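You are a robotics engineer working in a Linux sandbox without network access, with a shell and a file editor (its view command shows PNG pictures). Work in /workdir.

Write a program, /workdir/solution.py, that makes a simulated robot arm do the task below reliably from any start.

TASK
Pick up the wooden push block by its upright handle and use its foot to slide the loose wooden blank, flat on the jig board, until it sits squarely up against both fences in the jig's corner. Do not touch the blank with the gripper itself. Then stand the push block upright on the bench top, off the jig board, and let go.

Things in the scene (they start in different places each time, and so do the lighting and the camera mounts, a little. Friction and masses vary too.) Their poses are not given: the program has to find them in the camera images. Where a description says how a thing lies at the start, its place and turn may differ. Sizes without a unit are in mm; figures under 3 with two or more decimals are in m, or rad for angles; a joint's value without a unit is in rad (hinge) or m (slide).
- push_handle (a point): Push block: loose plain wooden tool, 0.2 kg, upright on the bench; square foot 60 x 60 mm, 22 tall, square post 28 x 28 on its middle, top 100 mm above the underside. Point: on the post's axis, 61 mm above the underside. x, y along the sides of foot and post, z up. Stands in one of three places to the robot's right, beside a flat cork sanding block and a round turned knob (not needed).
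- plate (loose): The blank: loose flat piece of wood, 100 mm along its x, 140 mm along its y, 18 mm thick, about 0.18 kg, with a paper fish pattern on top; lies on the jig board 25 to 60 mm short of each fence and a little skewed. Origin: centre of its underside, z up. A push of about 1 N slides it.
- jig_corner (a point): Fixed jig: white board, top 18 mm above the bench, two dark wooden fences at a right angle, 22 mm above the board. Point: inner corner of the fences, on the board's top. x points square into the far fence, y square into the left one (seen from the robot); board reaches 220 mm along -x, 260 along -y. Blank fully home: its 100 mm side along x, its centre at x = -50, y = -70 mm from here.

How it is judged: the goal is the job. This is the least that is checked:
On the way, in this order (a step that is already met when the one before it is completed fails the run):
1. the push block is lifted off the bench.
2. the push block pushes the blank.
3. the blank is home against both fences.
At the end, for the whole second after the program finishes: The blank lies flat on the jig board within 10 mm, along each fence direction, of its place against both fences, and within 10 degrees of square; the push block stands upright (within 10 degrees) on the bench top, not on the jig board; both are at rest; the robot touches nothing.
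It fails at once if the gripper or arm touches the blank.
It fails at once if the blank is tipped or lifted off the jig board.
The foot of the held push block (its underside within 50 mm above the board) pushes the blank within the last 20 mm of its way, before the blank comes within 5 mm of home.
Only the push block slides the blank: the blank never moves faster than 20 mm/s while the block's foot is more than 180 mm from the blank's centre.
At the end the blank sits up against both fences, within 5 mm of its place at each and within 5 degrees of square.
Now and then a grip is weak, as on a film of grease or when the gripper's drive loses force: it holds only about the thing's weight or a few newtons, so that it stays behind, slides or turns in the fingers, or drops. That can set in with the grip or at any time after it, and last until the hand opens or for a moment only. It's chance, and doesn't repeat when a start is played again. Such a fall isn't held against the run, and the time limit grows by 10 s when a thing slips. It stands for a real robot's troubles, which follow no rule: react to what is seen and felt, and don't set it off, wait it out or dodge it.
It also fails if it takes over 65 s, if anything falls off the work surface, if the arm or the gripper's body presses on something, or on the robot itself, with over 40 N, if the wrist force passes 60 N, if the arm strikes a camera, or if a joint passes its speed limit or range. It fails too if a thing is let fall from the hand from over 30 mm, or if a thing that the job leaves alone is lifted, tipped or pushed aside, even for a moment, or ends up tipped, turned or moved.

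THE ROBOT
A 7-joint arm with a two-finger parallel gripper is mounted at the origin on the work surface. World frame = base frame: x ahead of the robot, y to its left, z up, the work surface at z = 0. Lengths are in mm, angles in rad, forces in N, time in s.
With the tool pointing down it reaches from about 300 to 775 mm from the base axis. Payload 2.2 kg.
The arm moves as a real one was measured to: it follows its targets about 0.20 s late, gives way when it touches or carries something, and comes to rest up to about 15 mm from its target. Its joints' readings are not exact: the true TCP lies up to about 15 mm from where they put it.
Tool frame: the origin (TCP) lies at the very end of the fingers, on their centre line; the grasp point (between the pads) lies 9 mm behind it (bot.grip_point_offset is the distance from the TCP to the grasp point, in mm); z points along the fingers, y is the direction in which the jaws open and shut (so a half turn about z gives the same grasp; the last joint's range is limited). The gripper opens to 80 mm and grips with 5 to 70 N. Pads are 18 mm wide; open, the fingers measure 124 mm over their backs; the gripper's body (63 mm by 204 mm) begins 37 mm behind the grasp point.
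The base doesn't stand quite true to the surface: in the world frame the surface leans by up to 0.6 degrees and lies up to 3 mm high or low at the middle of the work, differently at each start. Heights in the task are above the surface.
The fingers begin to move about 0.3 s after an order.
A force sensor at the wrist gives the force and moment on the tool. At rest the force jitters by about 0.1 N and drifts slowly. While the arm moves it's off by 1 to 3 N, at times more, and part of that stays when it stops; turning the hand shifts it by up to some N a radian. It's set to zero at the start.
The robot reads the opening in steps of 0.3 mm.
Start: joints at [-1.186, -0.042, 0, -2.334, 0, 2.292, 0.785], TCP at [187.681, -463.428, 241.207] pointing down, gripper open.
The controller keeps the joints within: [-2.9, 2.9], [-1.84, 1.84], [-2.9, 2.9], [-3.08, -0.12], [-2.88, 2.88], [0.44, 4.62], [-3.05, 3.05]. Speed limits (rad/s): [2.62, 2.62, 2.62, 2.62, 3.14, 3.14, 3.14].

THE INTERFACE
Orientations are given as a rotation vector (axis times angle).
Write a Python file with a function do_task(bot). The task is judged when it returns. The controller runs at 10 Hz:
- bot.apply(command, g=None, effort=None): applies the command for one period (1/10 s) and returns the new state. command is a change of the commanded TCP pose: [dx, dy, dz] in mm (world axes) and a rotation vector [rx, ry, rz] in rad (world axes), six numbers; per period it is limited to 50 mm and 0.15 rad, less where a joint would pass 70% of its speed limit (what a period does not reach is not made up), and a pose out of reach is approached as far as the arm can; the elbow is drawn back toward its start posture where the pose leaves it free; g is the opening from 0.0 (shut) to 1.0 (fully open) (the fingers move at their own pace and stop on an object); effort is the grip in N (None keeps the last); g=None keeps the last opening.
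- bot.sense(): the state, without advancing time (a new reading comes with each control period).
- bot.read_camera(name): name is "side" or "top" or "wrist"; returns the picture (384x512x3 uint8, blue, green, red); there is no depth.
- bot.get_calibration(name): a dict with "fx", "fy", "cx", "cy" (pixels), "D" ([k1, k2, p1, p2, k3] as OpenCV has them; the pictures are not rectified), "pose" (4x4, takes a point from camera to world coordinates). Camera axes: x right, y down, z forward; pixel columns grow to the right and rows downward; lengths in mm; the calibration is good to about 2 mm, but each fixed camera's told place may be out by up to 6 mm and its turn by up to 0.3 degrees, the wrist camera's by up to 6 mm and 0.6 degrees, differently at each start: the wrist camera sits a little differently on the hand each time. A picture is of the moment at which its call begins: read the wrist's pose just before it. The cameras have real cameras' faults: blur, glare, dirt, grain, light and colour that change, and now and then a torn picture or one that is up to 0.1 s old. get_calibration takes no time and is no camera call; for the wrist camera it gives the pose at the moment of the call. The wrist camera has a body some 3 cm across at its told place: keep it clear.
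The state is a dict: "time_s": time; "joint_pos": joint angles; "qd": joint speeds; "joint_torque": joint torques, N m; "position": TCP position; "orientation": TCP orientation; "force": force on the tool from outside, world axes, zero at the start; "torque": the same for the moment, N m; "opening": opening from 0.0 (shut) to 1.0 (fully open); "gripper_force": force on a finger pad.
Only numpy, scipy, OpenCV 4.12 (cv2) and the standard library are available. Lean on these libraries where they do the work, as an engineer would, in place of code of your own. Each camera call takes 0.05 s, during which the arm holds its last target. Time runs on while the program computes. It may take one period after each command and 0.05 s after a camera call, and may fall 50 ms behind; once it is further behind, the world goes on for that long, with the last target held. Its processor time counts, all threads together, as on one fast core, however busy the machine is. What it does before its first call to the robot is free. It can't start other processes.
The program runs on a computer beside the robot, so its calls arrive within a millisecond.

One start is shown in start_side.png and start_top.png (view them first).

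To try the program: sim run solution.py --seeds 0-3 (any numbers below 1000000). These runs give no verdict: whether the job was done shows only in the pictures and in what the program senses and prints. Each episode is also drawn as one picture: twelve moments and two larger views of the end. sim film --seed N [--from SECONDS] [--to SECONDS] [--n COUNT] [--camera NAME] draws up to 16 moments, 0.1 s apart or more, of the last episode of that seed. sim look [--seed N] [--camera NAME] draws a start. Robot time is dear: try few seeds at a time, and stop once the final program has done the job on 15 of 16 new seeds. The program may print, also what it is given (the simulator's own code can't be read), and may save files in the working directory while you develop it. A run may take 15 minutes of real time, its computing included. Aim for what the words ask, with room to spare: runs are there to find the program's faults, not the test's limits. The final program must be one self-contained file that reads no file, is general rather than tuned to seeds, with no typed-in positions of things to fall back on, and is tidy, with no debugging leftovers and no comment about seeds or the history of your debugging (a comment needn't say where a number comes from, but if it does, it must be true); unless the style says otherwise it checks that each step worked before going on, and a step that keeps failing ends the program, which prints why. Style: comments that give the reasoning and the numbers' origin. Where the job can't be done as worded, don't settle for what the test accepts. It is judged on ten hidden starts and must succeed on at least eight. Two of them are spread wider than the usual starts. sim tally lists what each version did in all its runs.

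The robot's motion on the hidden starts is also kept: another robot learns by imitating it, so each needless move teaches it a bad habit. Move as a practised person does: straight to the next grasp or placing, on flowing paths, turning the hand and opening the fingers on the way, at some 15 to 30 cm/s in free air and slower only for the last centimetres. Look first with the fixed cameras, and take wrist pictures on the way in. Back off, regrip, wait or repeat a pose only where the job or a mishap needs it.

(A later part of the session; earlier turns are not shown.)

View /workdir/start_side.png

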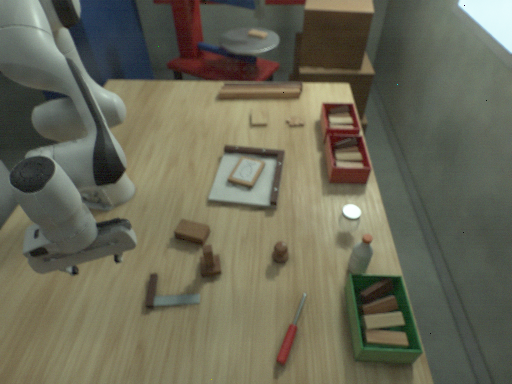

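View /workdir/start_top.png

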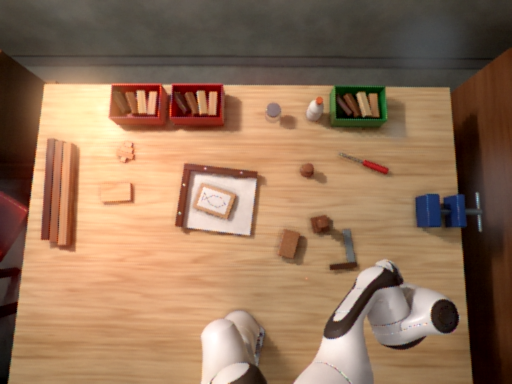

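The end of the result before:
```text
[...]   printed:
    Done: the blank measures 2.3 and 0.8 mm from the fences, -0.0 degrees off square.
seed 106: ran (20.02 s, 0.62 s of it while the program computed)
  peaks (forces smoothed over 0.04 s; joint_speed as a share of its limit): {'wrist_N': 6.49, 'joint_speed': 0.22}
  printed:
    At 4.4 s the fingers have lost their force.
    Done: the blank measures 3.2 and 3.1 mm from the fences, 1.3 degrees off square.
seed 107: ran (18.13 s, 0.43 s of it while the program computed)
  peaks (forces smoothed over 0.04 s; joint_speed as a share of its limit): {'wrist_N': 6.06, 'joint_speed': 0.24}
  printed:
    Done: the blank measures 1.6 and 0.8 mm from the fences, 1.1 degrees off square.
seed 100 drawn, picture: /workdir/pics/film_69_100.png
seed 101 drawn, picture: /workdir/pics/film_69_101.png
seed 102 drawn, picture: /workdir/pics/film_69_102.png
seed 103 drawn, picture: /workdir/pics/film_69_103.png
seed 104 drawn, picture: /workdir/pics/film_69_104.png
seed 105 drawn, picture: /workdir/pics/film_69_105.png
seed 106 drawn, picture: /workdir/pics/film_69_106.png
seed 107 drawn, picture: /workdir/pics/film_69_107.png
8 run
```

```bash
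cd /workdir && ls pics/film_69_1* && sim tally | tail -20 && python3 -c "
import cv2,numpy as np
ims=[cv2.imread(f'pics/film_69_10{i}.png') for i in range(8)]
print(ims[0].shape)
b=[im[675:] for im in ims]
cv2.imwrite('pics/m1.png',np.vstack(b[:4]));cv2.imwrite('pics/m2.png',np.vstack(b[4:]))
"; wc solution.py; ls -la solution.py
```

View /workdir/pics/m1.png

View /workdir/pics/m2.png

```text
pics/film_69_100.png
pics/film_69_101.png
pics/film_69_102.png
pics/film_69_103.png
pics/film_69_104.png
pics/film_69_105.png
pics/film_69_106.png
pics/film_69_107.png
versions 1-1: 2 runs
version 2, cap.py: 16 runs, on seeds 0-15; peak wrist force 0 N, highest fall 0 mm, largest shift of a thing to be left alone 0 mm
version 3, run.py: 1 runs, on seeds 2; peak wrist force 27 N, highest fall 0 mm, largest shift of a thing to be left alone 0 mm
version 4, run.py: 2 runs, on seeds 0-1; peak wrist force 15 N, highest fall 0 mm, largest shift of a thing to be left alone 0 mm
version 5, run.py: 3 runs, on seeds 0-2; peak wrist force 9 N, highest fall 0 mm, largest shift of a thing to be left alone 0 mm
version 6, run.py: 6 runs, on seeds 3-8; peak wrist force 12 N, highest fall 0 mm, largest shift of a thing to be left alone 0 mm
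version 7, run.py: 8 runs, on seeds 9-16; peak wrist force 8 N, highest fall 0 mm, largest shift of a thing to be left alone 0 mm
version 8, run.py: 6 runs, on seeds 20-25; peak wrist force 11 N, highest fall 62 mm, largest shift of a thing to be left alone 1 mm
version 9, run.py: 6 runs, on seeds 30-35; peak wrist force 21 N, highest fall 60 mm, largest shift of a thing to be left alone 0 mm
version 10, run.py: 3 runs, on seeds 30-32; peak wrist force 8 N, highest fall 69 mm, largest shift of a thing to be left alone 0 mm
version 11, run.py: 4 runs, on seeds 40-43; peak wrist force 8 N, highest fall 21 mm, largest shift of a thing to be left alone 2 mm
version 12, run.py: 4 runs, on seeds 44-47; peak wrist force 9 N, highest fall 33 mm, largest shift of a thing to be left alone 0 mm
version 13, solution.py as it stands: 8 runs, on seeds 100-107; peak wrist force 14 N, highest fall 0 mm, largest shift of a thing to be left alone 0 mm
(1125, 1200, 3)
 1202  7965 62496 solution.py
-rw-r--r-- 1 agent agent 62496 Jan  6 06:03 solution.py
```

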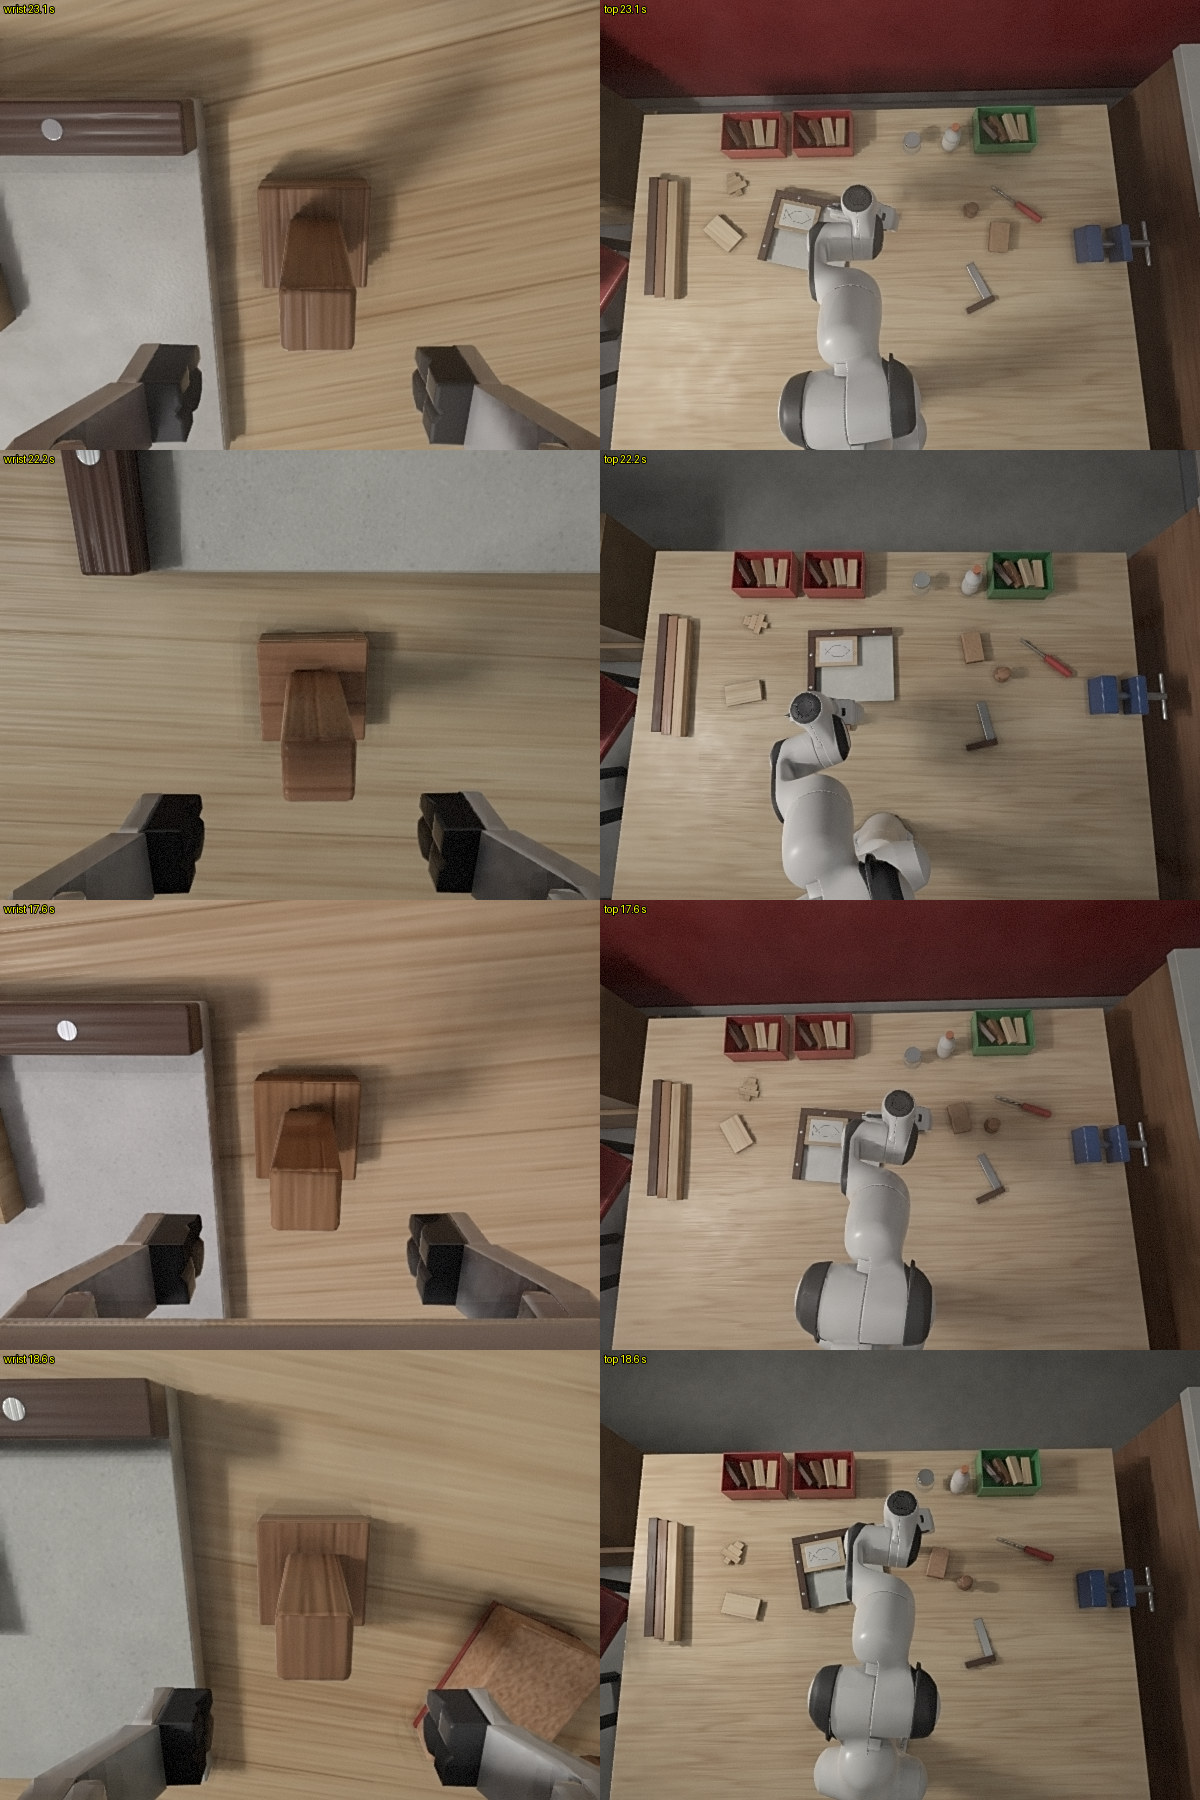

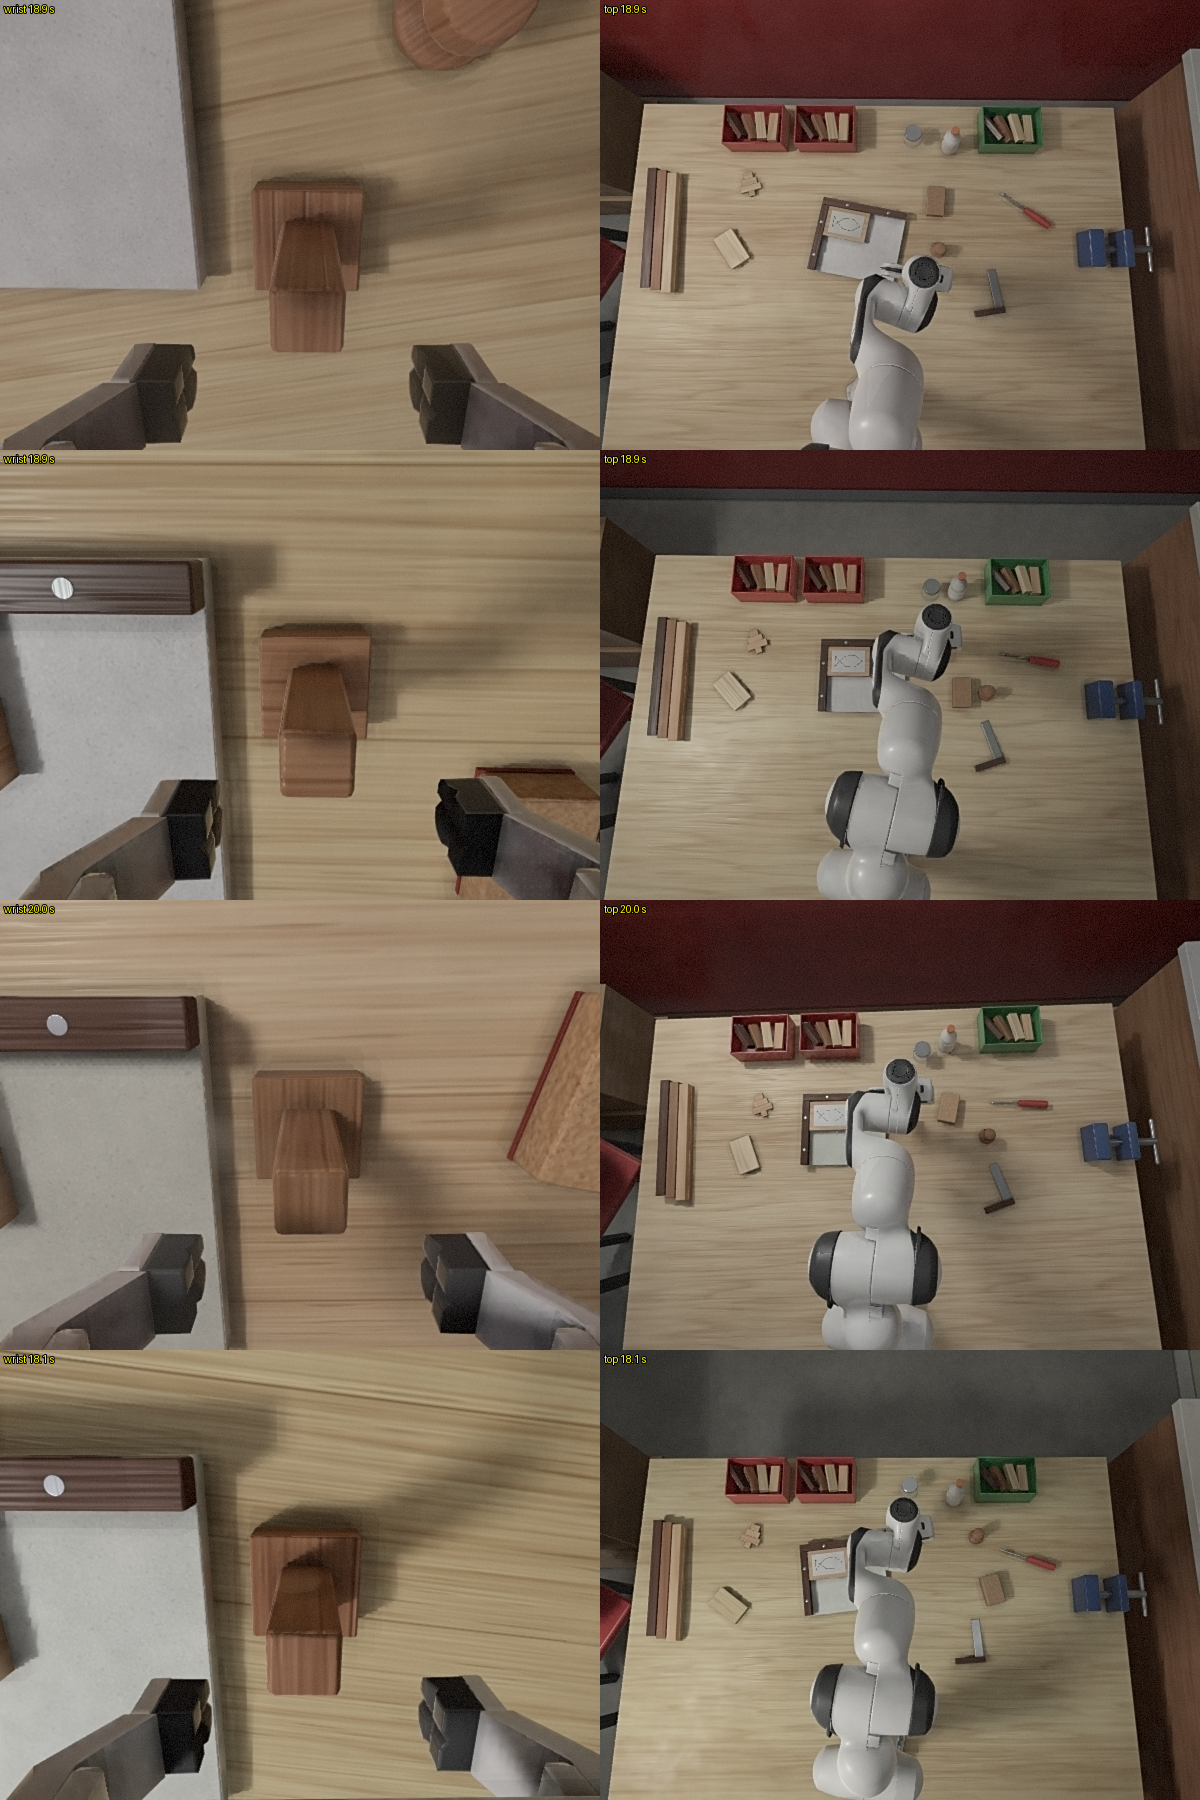

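```bash
cd /workdir && python3 -c "
import cv2,numpy as np
c=[(795,215),(835,200),(820,230),(820,203),(845,222),(845,210),(825,215),(825,210)]
t=[]
for i,(x,y) in enumerate(c):
    im=cv2.imread(f'pics/film_69_10{i}.png')[675:]
    t.append(cv2.resize(im[y-35:y+35,x-40:x+40],None,fx=5,fy=5,interpolation=cv2.INTER_CUBIC))
cv2.imwrite('pics/m1.png',np.vstack([np.hstack(t[:4]),np.hstack(t[4:])]))
"; sim run solution.py --seeds 108-115
```

View /workdir/pics/m1.png

```text
seed 108: ran (22.49 s, 0.59 s of it while the program computed)
  peaks (forces smoothed over 0.04 s; joint_speed as a share of its limit): {'wrist_N': 7.75, 'joint_speed': 0.28}
  printed:
    Done: the blank measures -0.4 and 1.3 mm from the fences, 0.1 degrees off square.
seed 109: ran (24.53 s, 0.58 s of it while the program computed)
  peaks (forces smoothed over 0.04 s; joint_speed as a share of its limit): {'wrist_N': 6.59, 'joint_speed': 0.31}
  printed:
    At 7.6 s the fingers have lost their force.
    Done: the blank measures 2.5 and -0.4 mm from the fences, 0.8 degrees off square.
seed 110: ran (22.97 s, 0.57 s of it while the program computed)
  peaks (forces smoothed over 0.04 s; joint_speed as a share of its limit): {'wrist_N': 6.55, 'joint_speed': 0.2}
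  printed:
    At 7.0 s the fingers have lost their force.
    Done: the blank measures 0.3 and 0.2 mm from the fences, -1.5 degrees off square.
seed 111: ran (18.33 s, 0.83 s of it while the program computed)
  peaks (forces smoothed over 0.04 s; joint_speed as a share of its limit): {'wrist_N': 6.06, 'joint_speed': 0.25}
  printed:
    Done: the blank measures -0.5 and 0.4 mm from the fences, -1.3 degrees off square.
seed 112: ran (25.01 s, 0.46 s of it while the program computed)
  peaks (forces smoothed over 0.04 s; joint_speed as a share of its limit): {'wrist_N': 7.29, 'joint_speed': 0.24}
  printed:
    At 4.3 s the fingers have lost their force.
    Done: the blank measures -2.9 and -0.8 mm from the fences, 0.2 degrees off square.
seed 113: ran (17.69 s, 0.54 s of it while the program computed)
  peaks (forces smoothed over 0.04 s; joint_speed as a share of its limit): {'wrist_N': 5.84, 'joint_speed': 0.21}
  printed:
    Done: the blank measures 2.4 and 1.1 mm from the fences, 1.1 degrees off square.
seed 114: ran (17.99 s, 0.29 s of it while the program computed)
  peaks (forces smoothed over 0.04 s; joint_speed as a share of its limit): {'wrist_N': 7.46, 'joint_speed': 0.21}
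  printed:
    Done: the blank measures 2.1 and -0.3 mm from the fences, -0.2 degrees off square.
seed 115: ran (18.39 s, 0.54 s of it while the program computed)
  peaks (forces smoothed over 0.04 s; joint_speed as a share of its limit): {'wrist_N': 6.69, 'joint_speed': 0.25}
  printed:
    Done: the blank measures 1.0 and -0.0 mm from the fences, 0.0 degrees off square.
seed 108 drawn, picture: /workdir/pics/film_77_108.png
seed 109 drawn, picture: /workdir/pics/film_77_109.png
seed 110 drawn, picture: /workdir/pics/film_77_110.png
seed 111 drawn, picture: /workdir/pics/film_77_111.png
seed 112 drawn, picture: /workdir/pics/film_77_112.png
seed 113 drawn, picture: /workdir/pics/film_77_113.png
seed 114 drawn, picture: /workdir/pics/film_77_114.png
seed 115 drawn, picture: /workdir/pics/film_77_115.png
8 run
```

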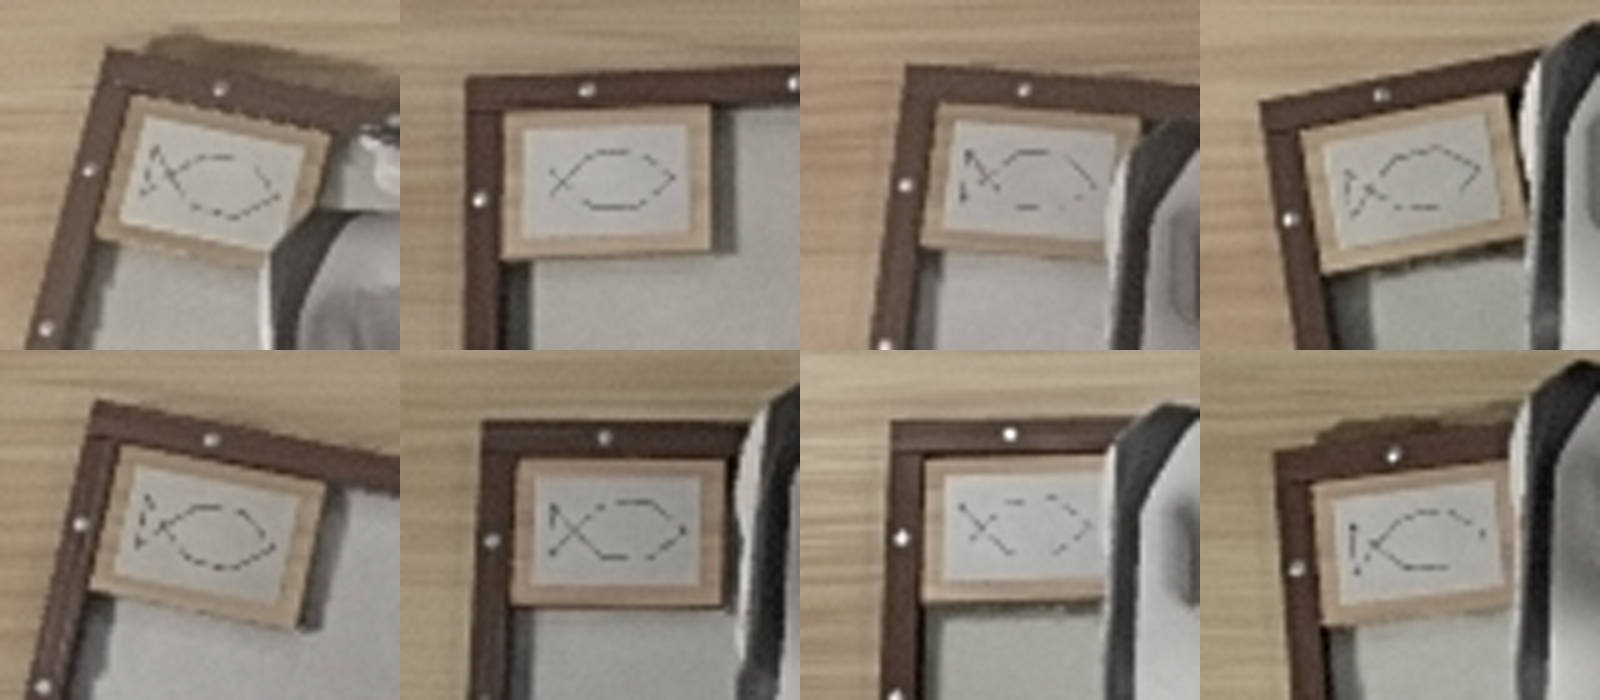

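```bash
cd /workdir && python3 -c "
import cv2,numpy as np
b=[cv2.imread(f'pics/film_77_{i}.png')[675:] for i in range(108,116)]
r=[np.hstack([cv2.resize(x[:,:600],(480,360)),cv2.resize(x[150:330,760:1000],(480,360),interpolation=cv2.INTER_CUBIC)]) for x in b]
cv2.imwrite('pics/m1.png',np.hstack([np.vstack(r[:4]),np.vstack(r[4:])]))
"; sim tally | tail -1
```

View /workdir/pics/m1.png

View /workdir/pics/film_77_108.png

```text
version 13, solution.py as it stands: 16 runs, on seeds 100-115; peak wrist force 14 N, highest fall 0 mm, largest shift of a thing to be left alone 0 mm
```

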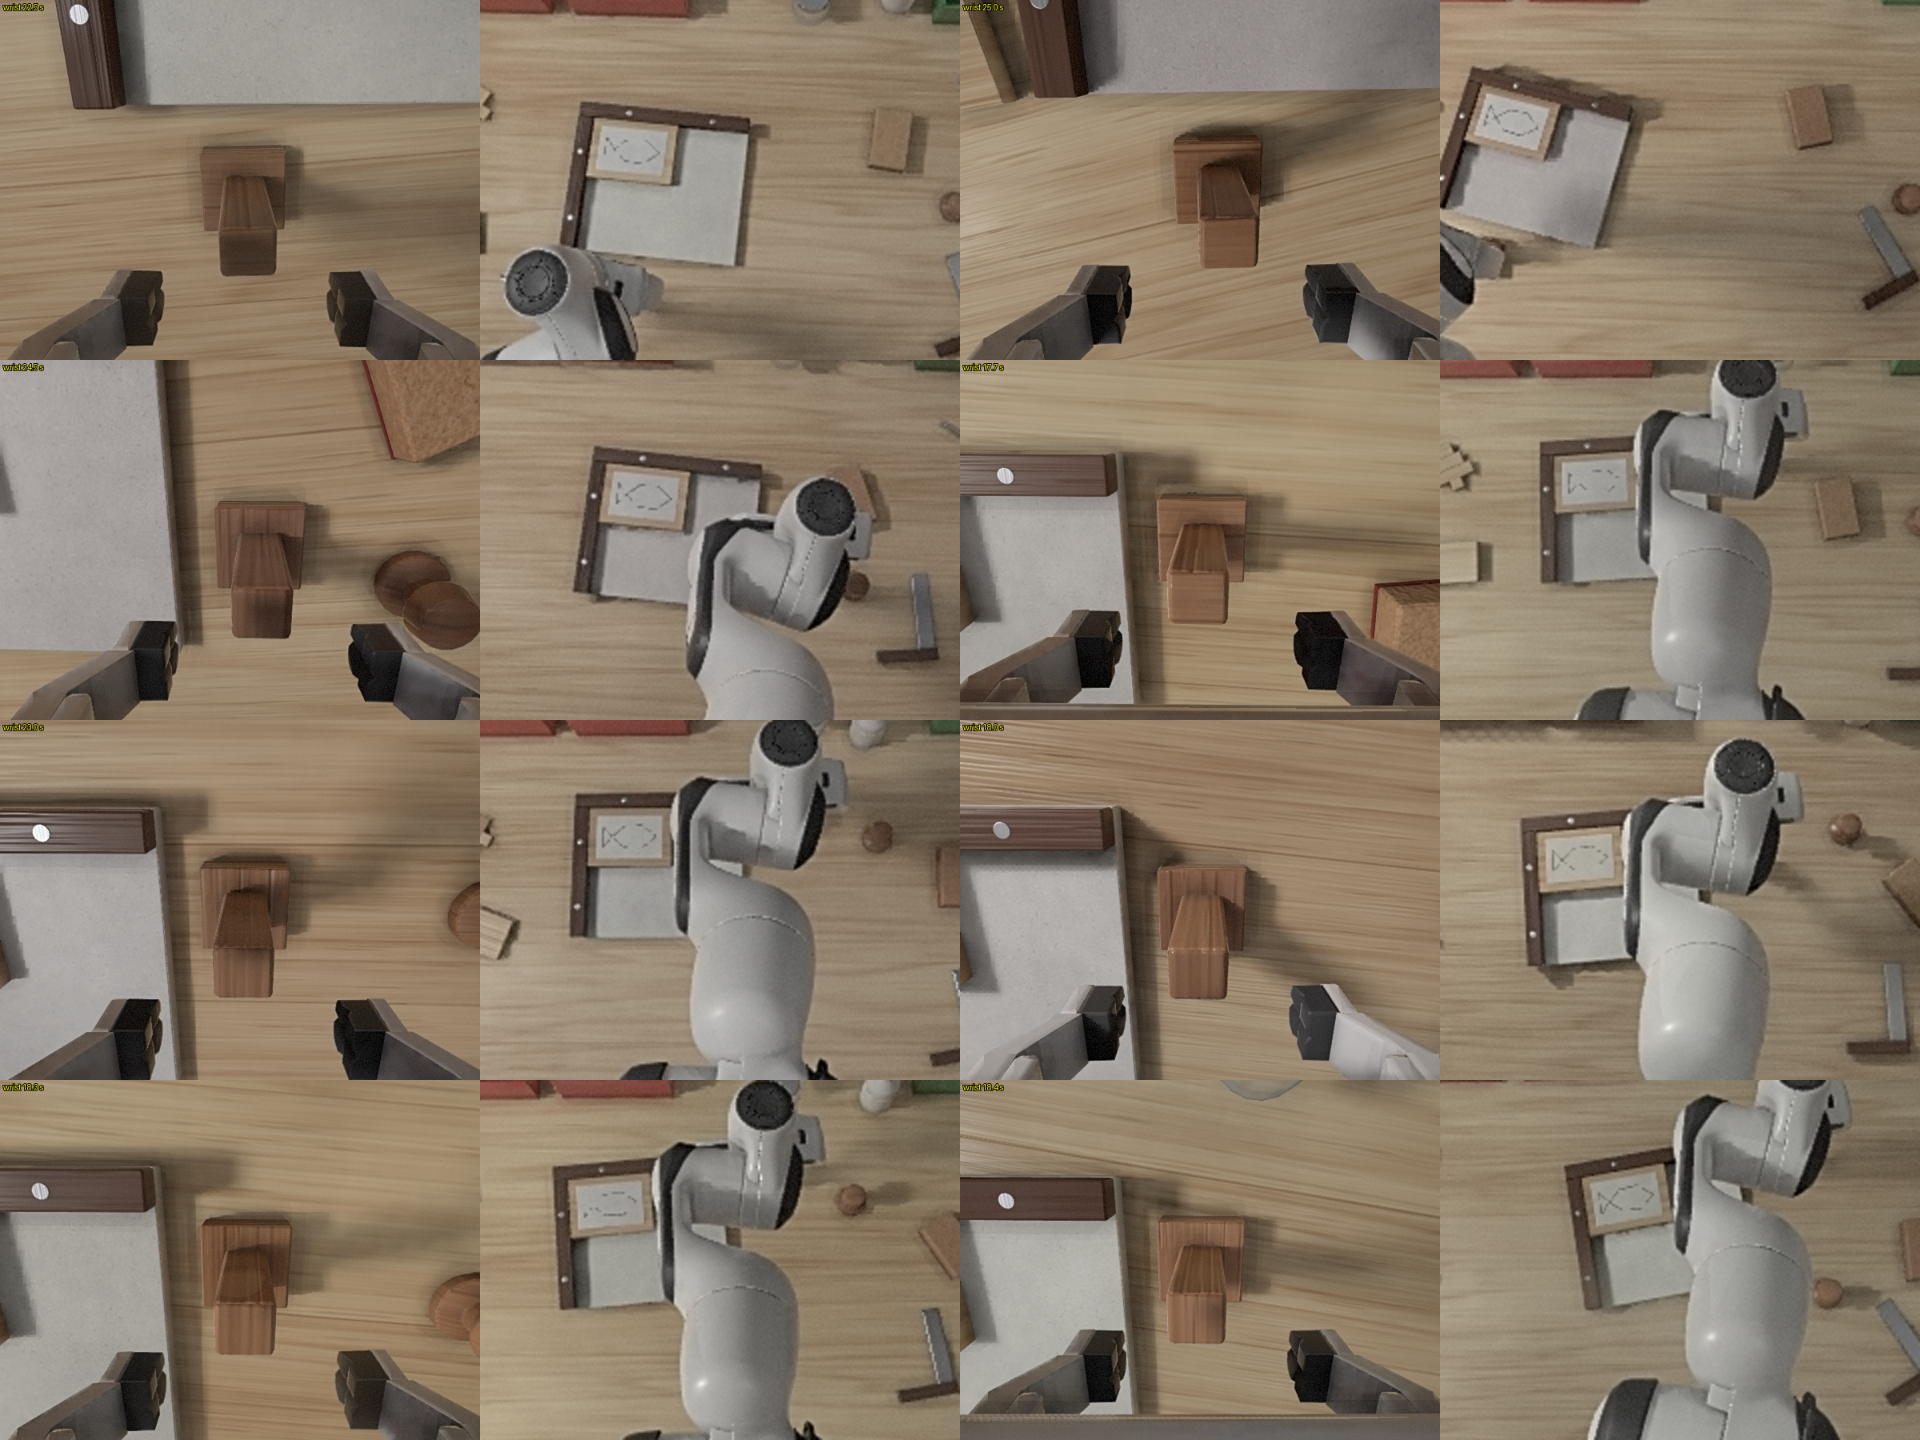

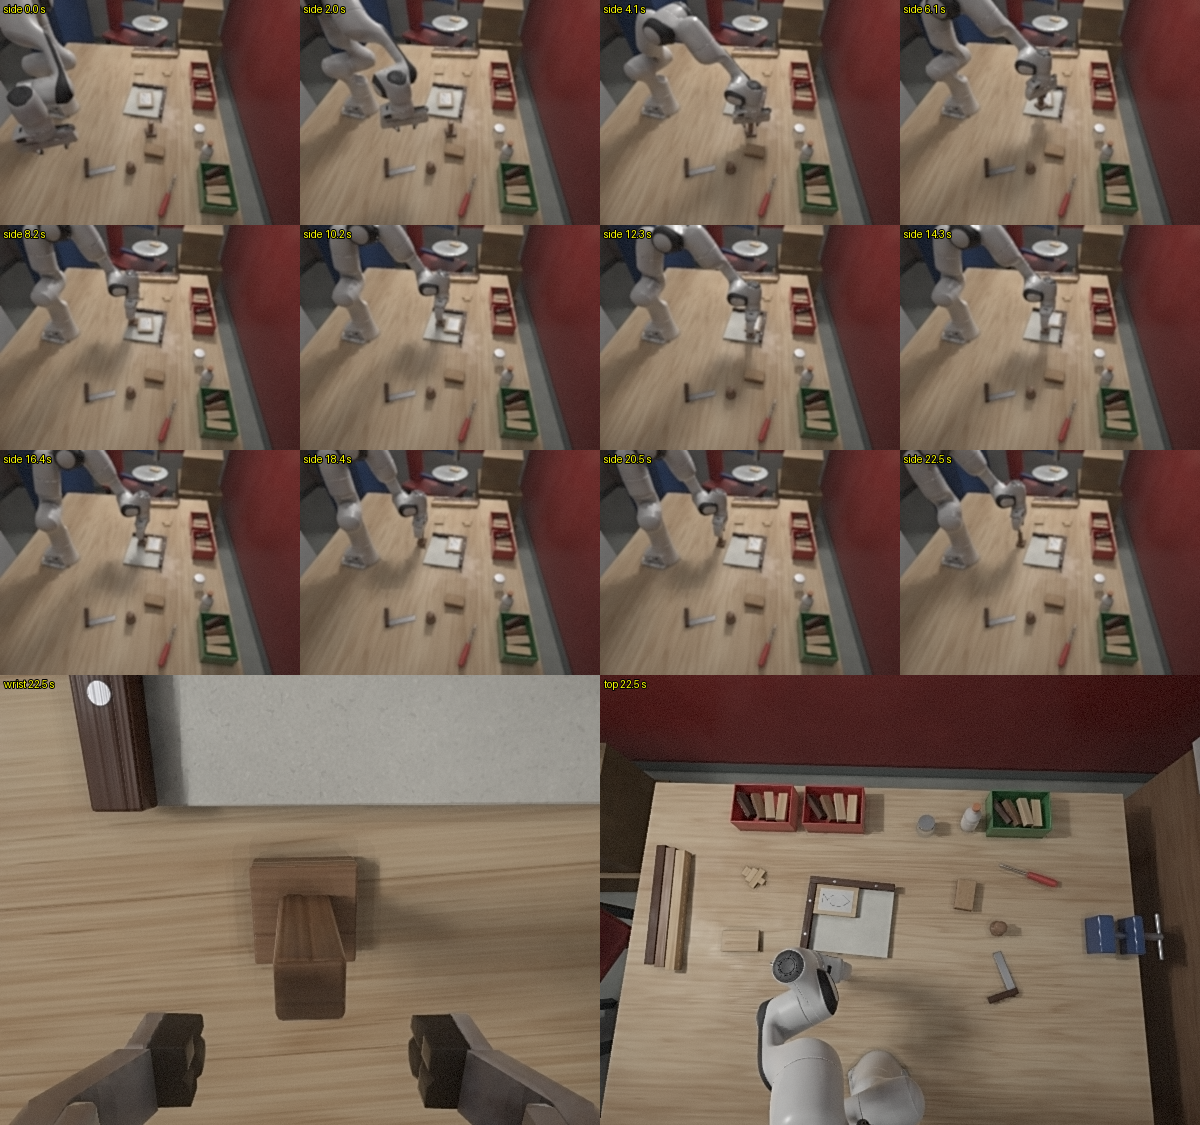

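```bash
cd /workdir && sim film --seed 108 --from 13.5 --to 17.5 --n 6 --camera wrist; sim film --seed 101 --from 13.3 --to 17.5 --n 6 --camera wrist; sim film --seed 104 --from 3.5 --to 17.5 --n 16 --camera wrist; grep -n -i -E "seed|debug|open\(|imwrite|TODO" solution.py; grep -n "^import\|^from" solution.py
```

```text
picture: /workdir/pics/part_2_108.png
picture: /workdir/pics/part_3_101.png
picture: /workdir/pics/part_4_104.png
12:from collections import deque, namedtuple
13:from contextlib import suppress
15:import cv2
16:import numpy as np
17:from numpy.linalg import inv, norm
18:from scipy.ndimage import distance_transform_edt, gaussian_filter1d, maximum_filter
19:from scipy.spatial.transform import Rotation
```

View /workdir/pics/part_2_108.png

View /workdir/pics/part_3_101.png

View /workdir/pics/part_4_104.png

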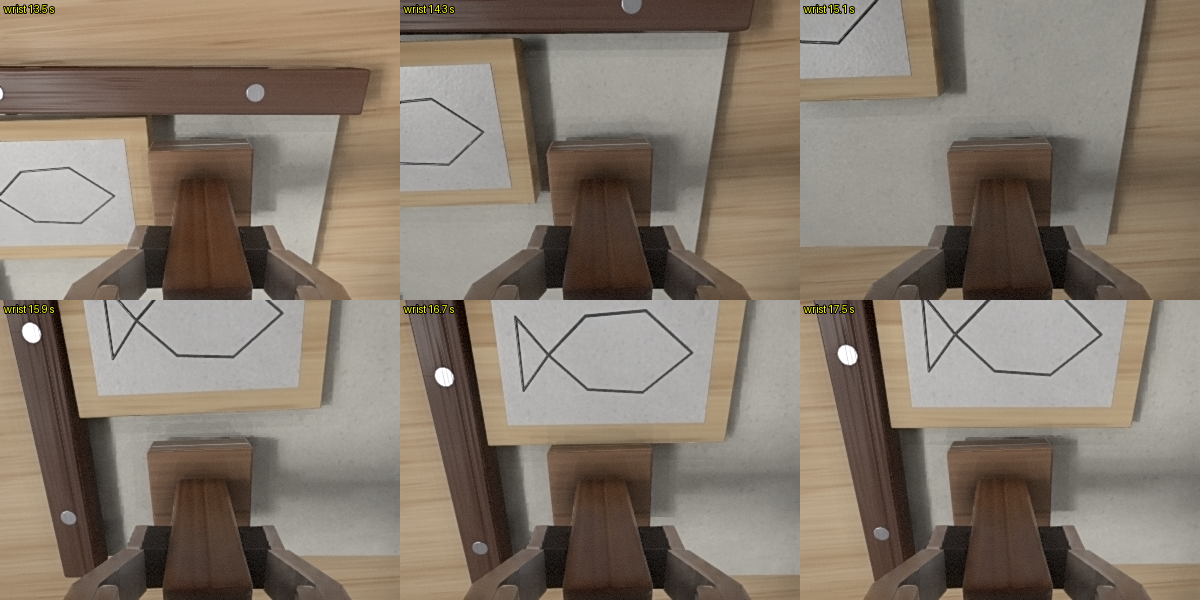

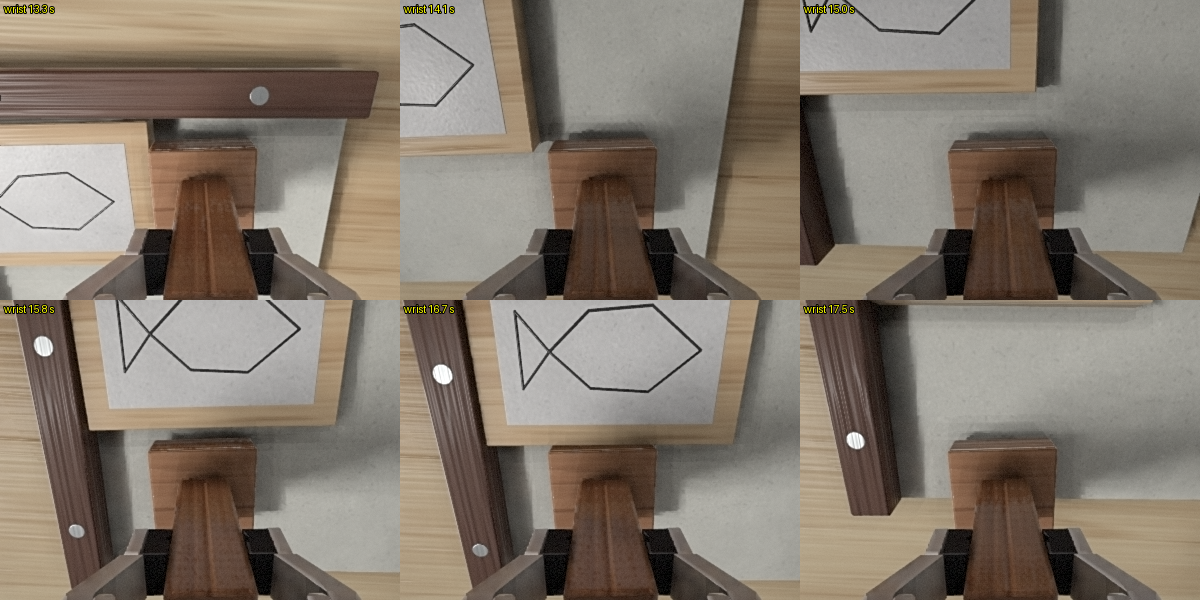

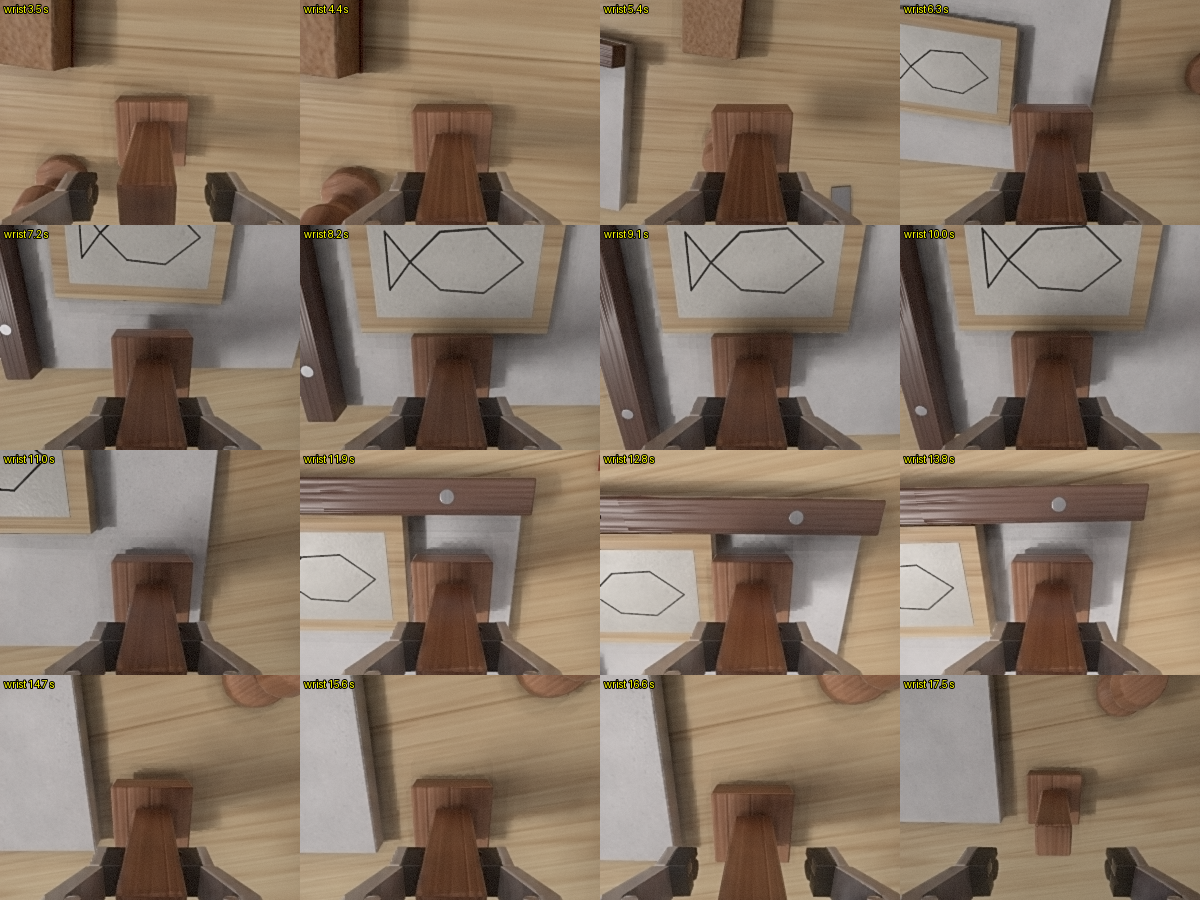

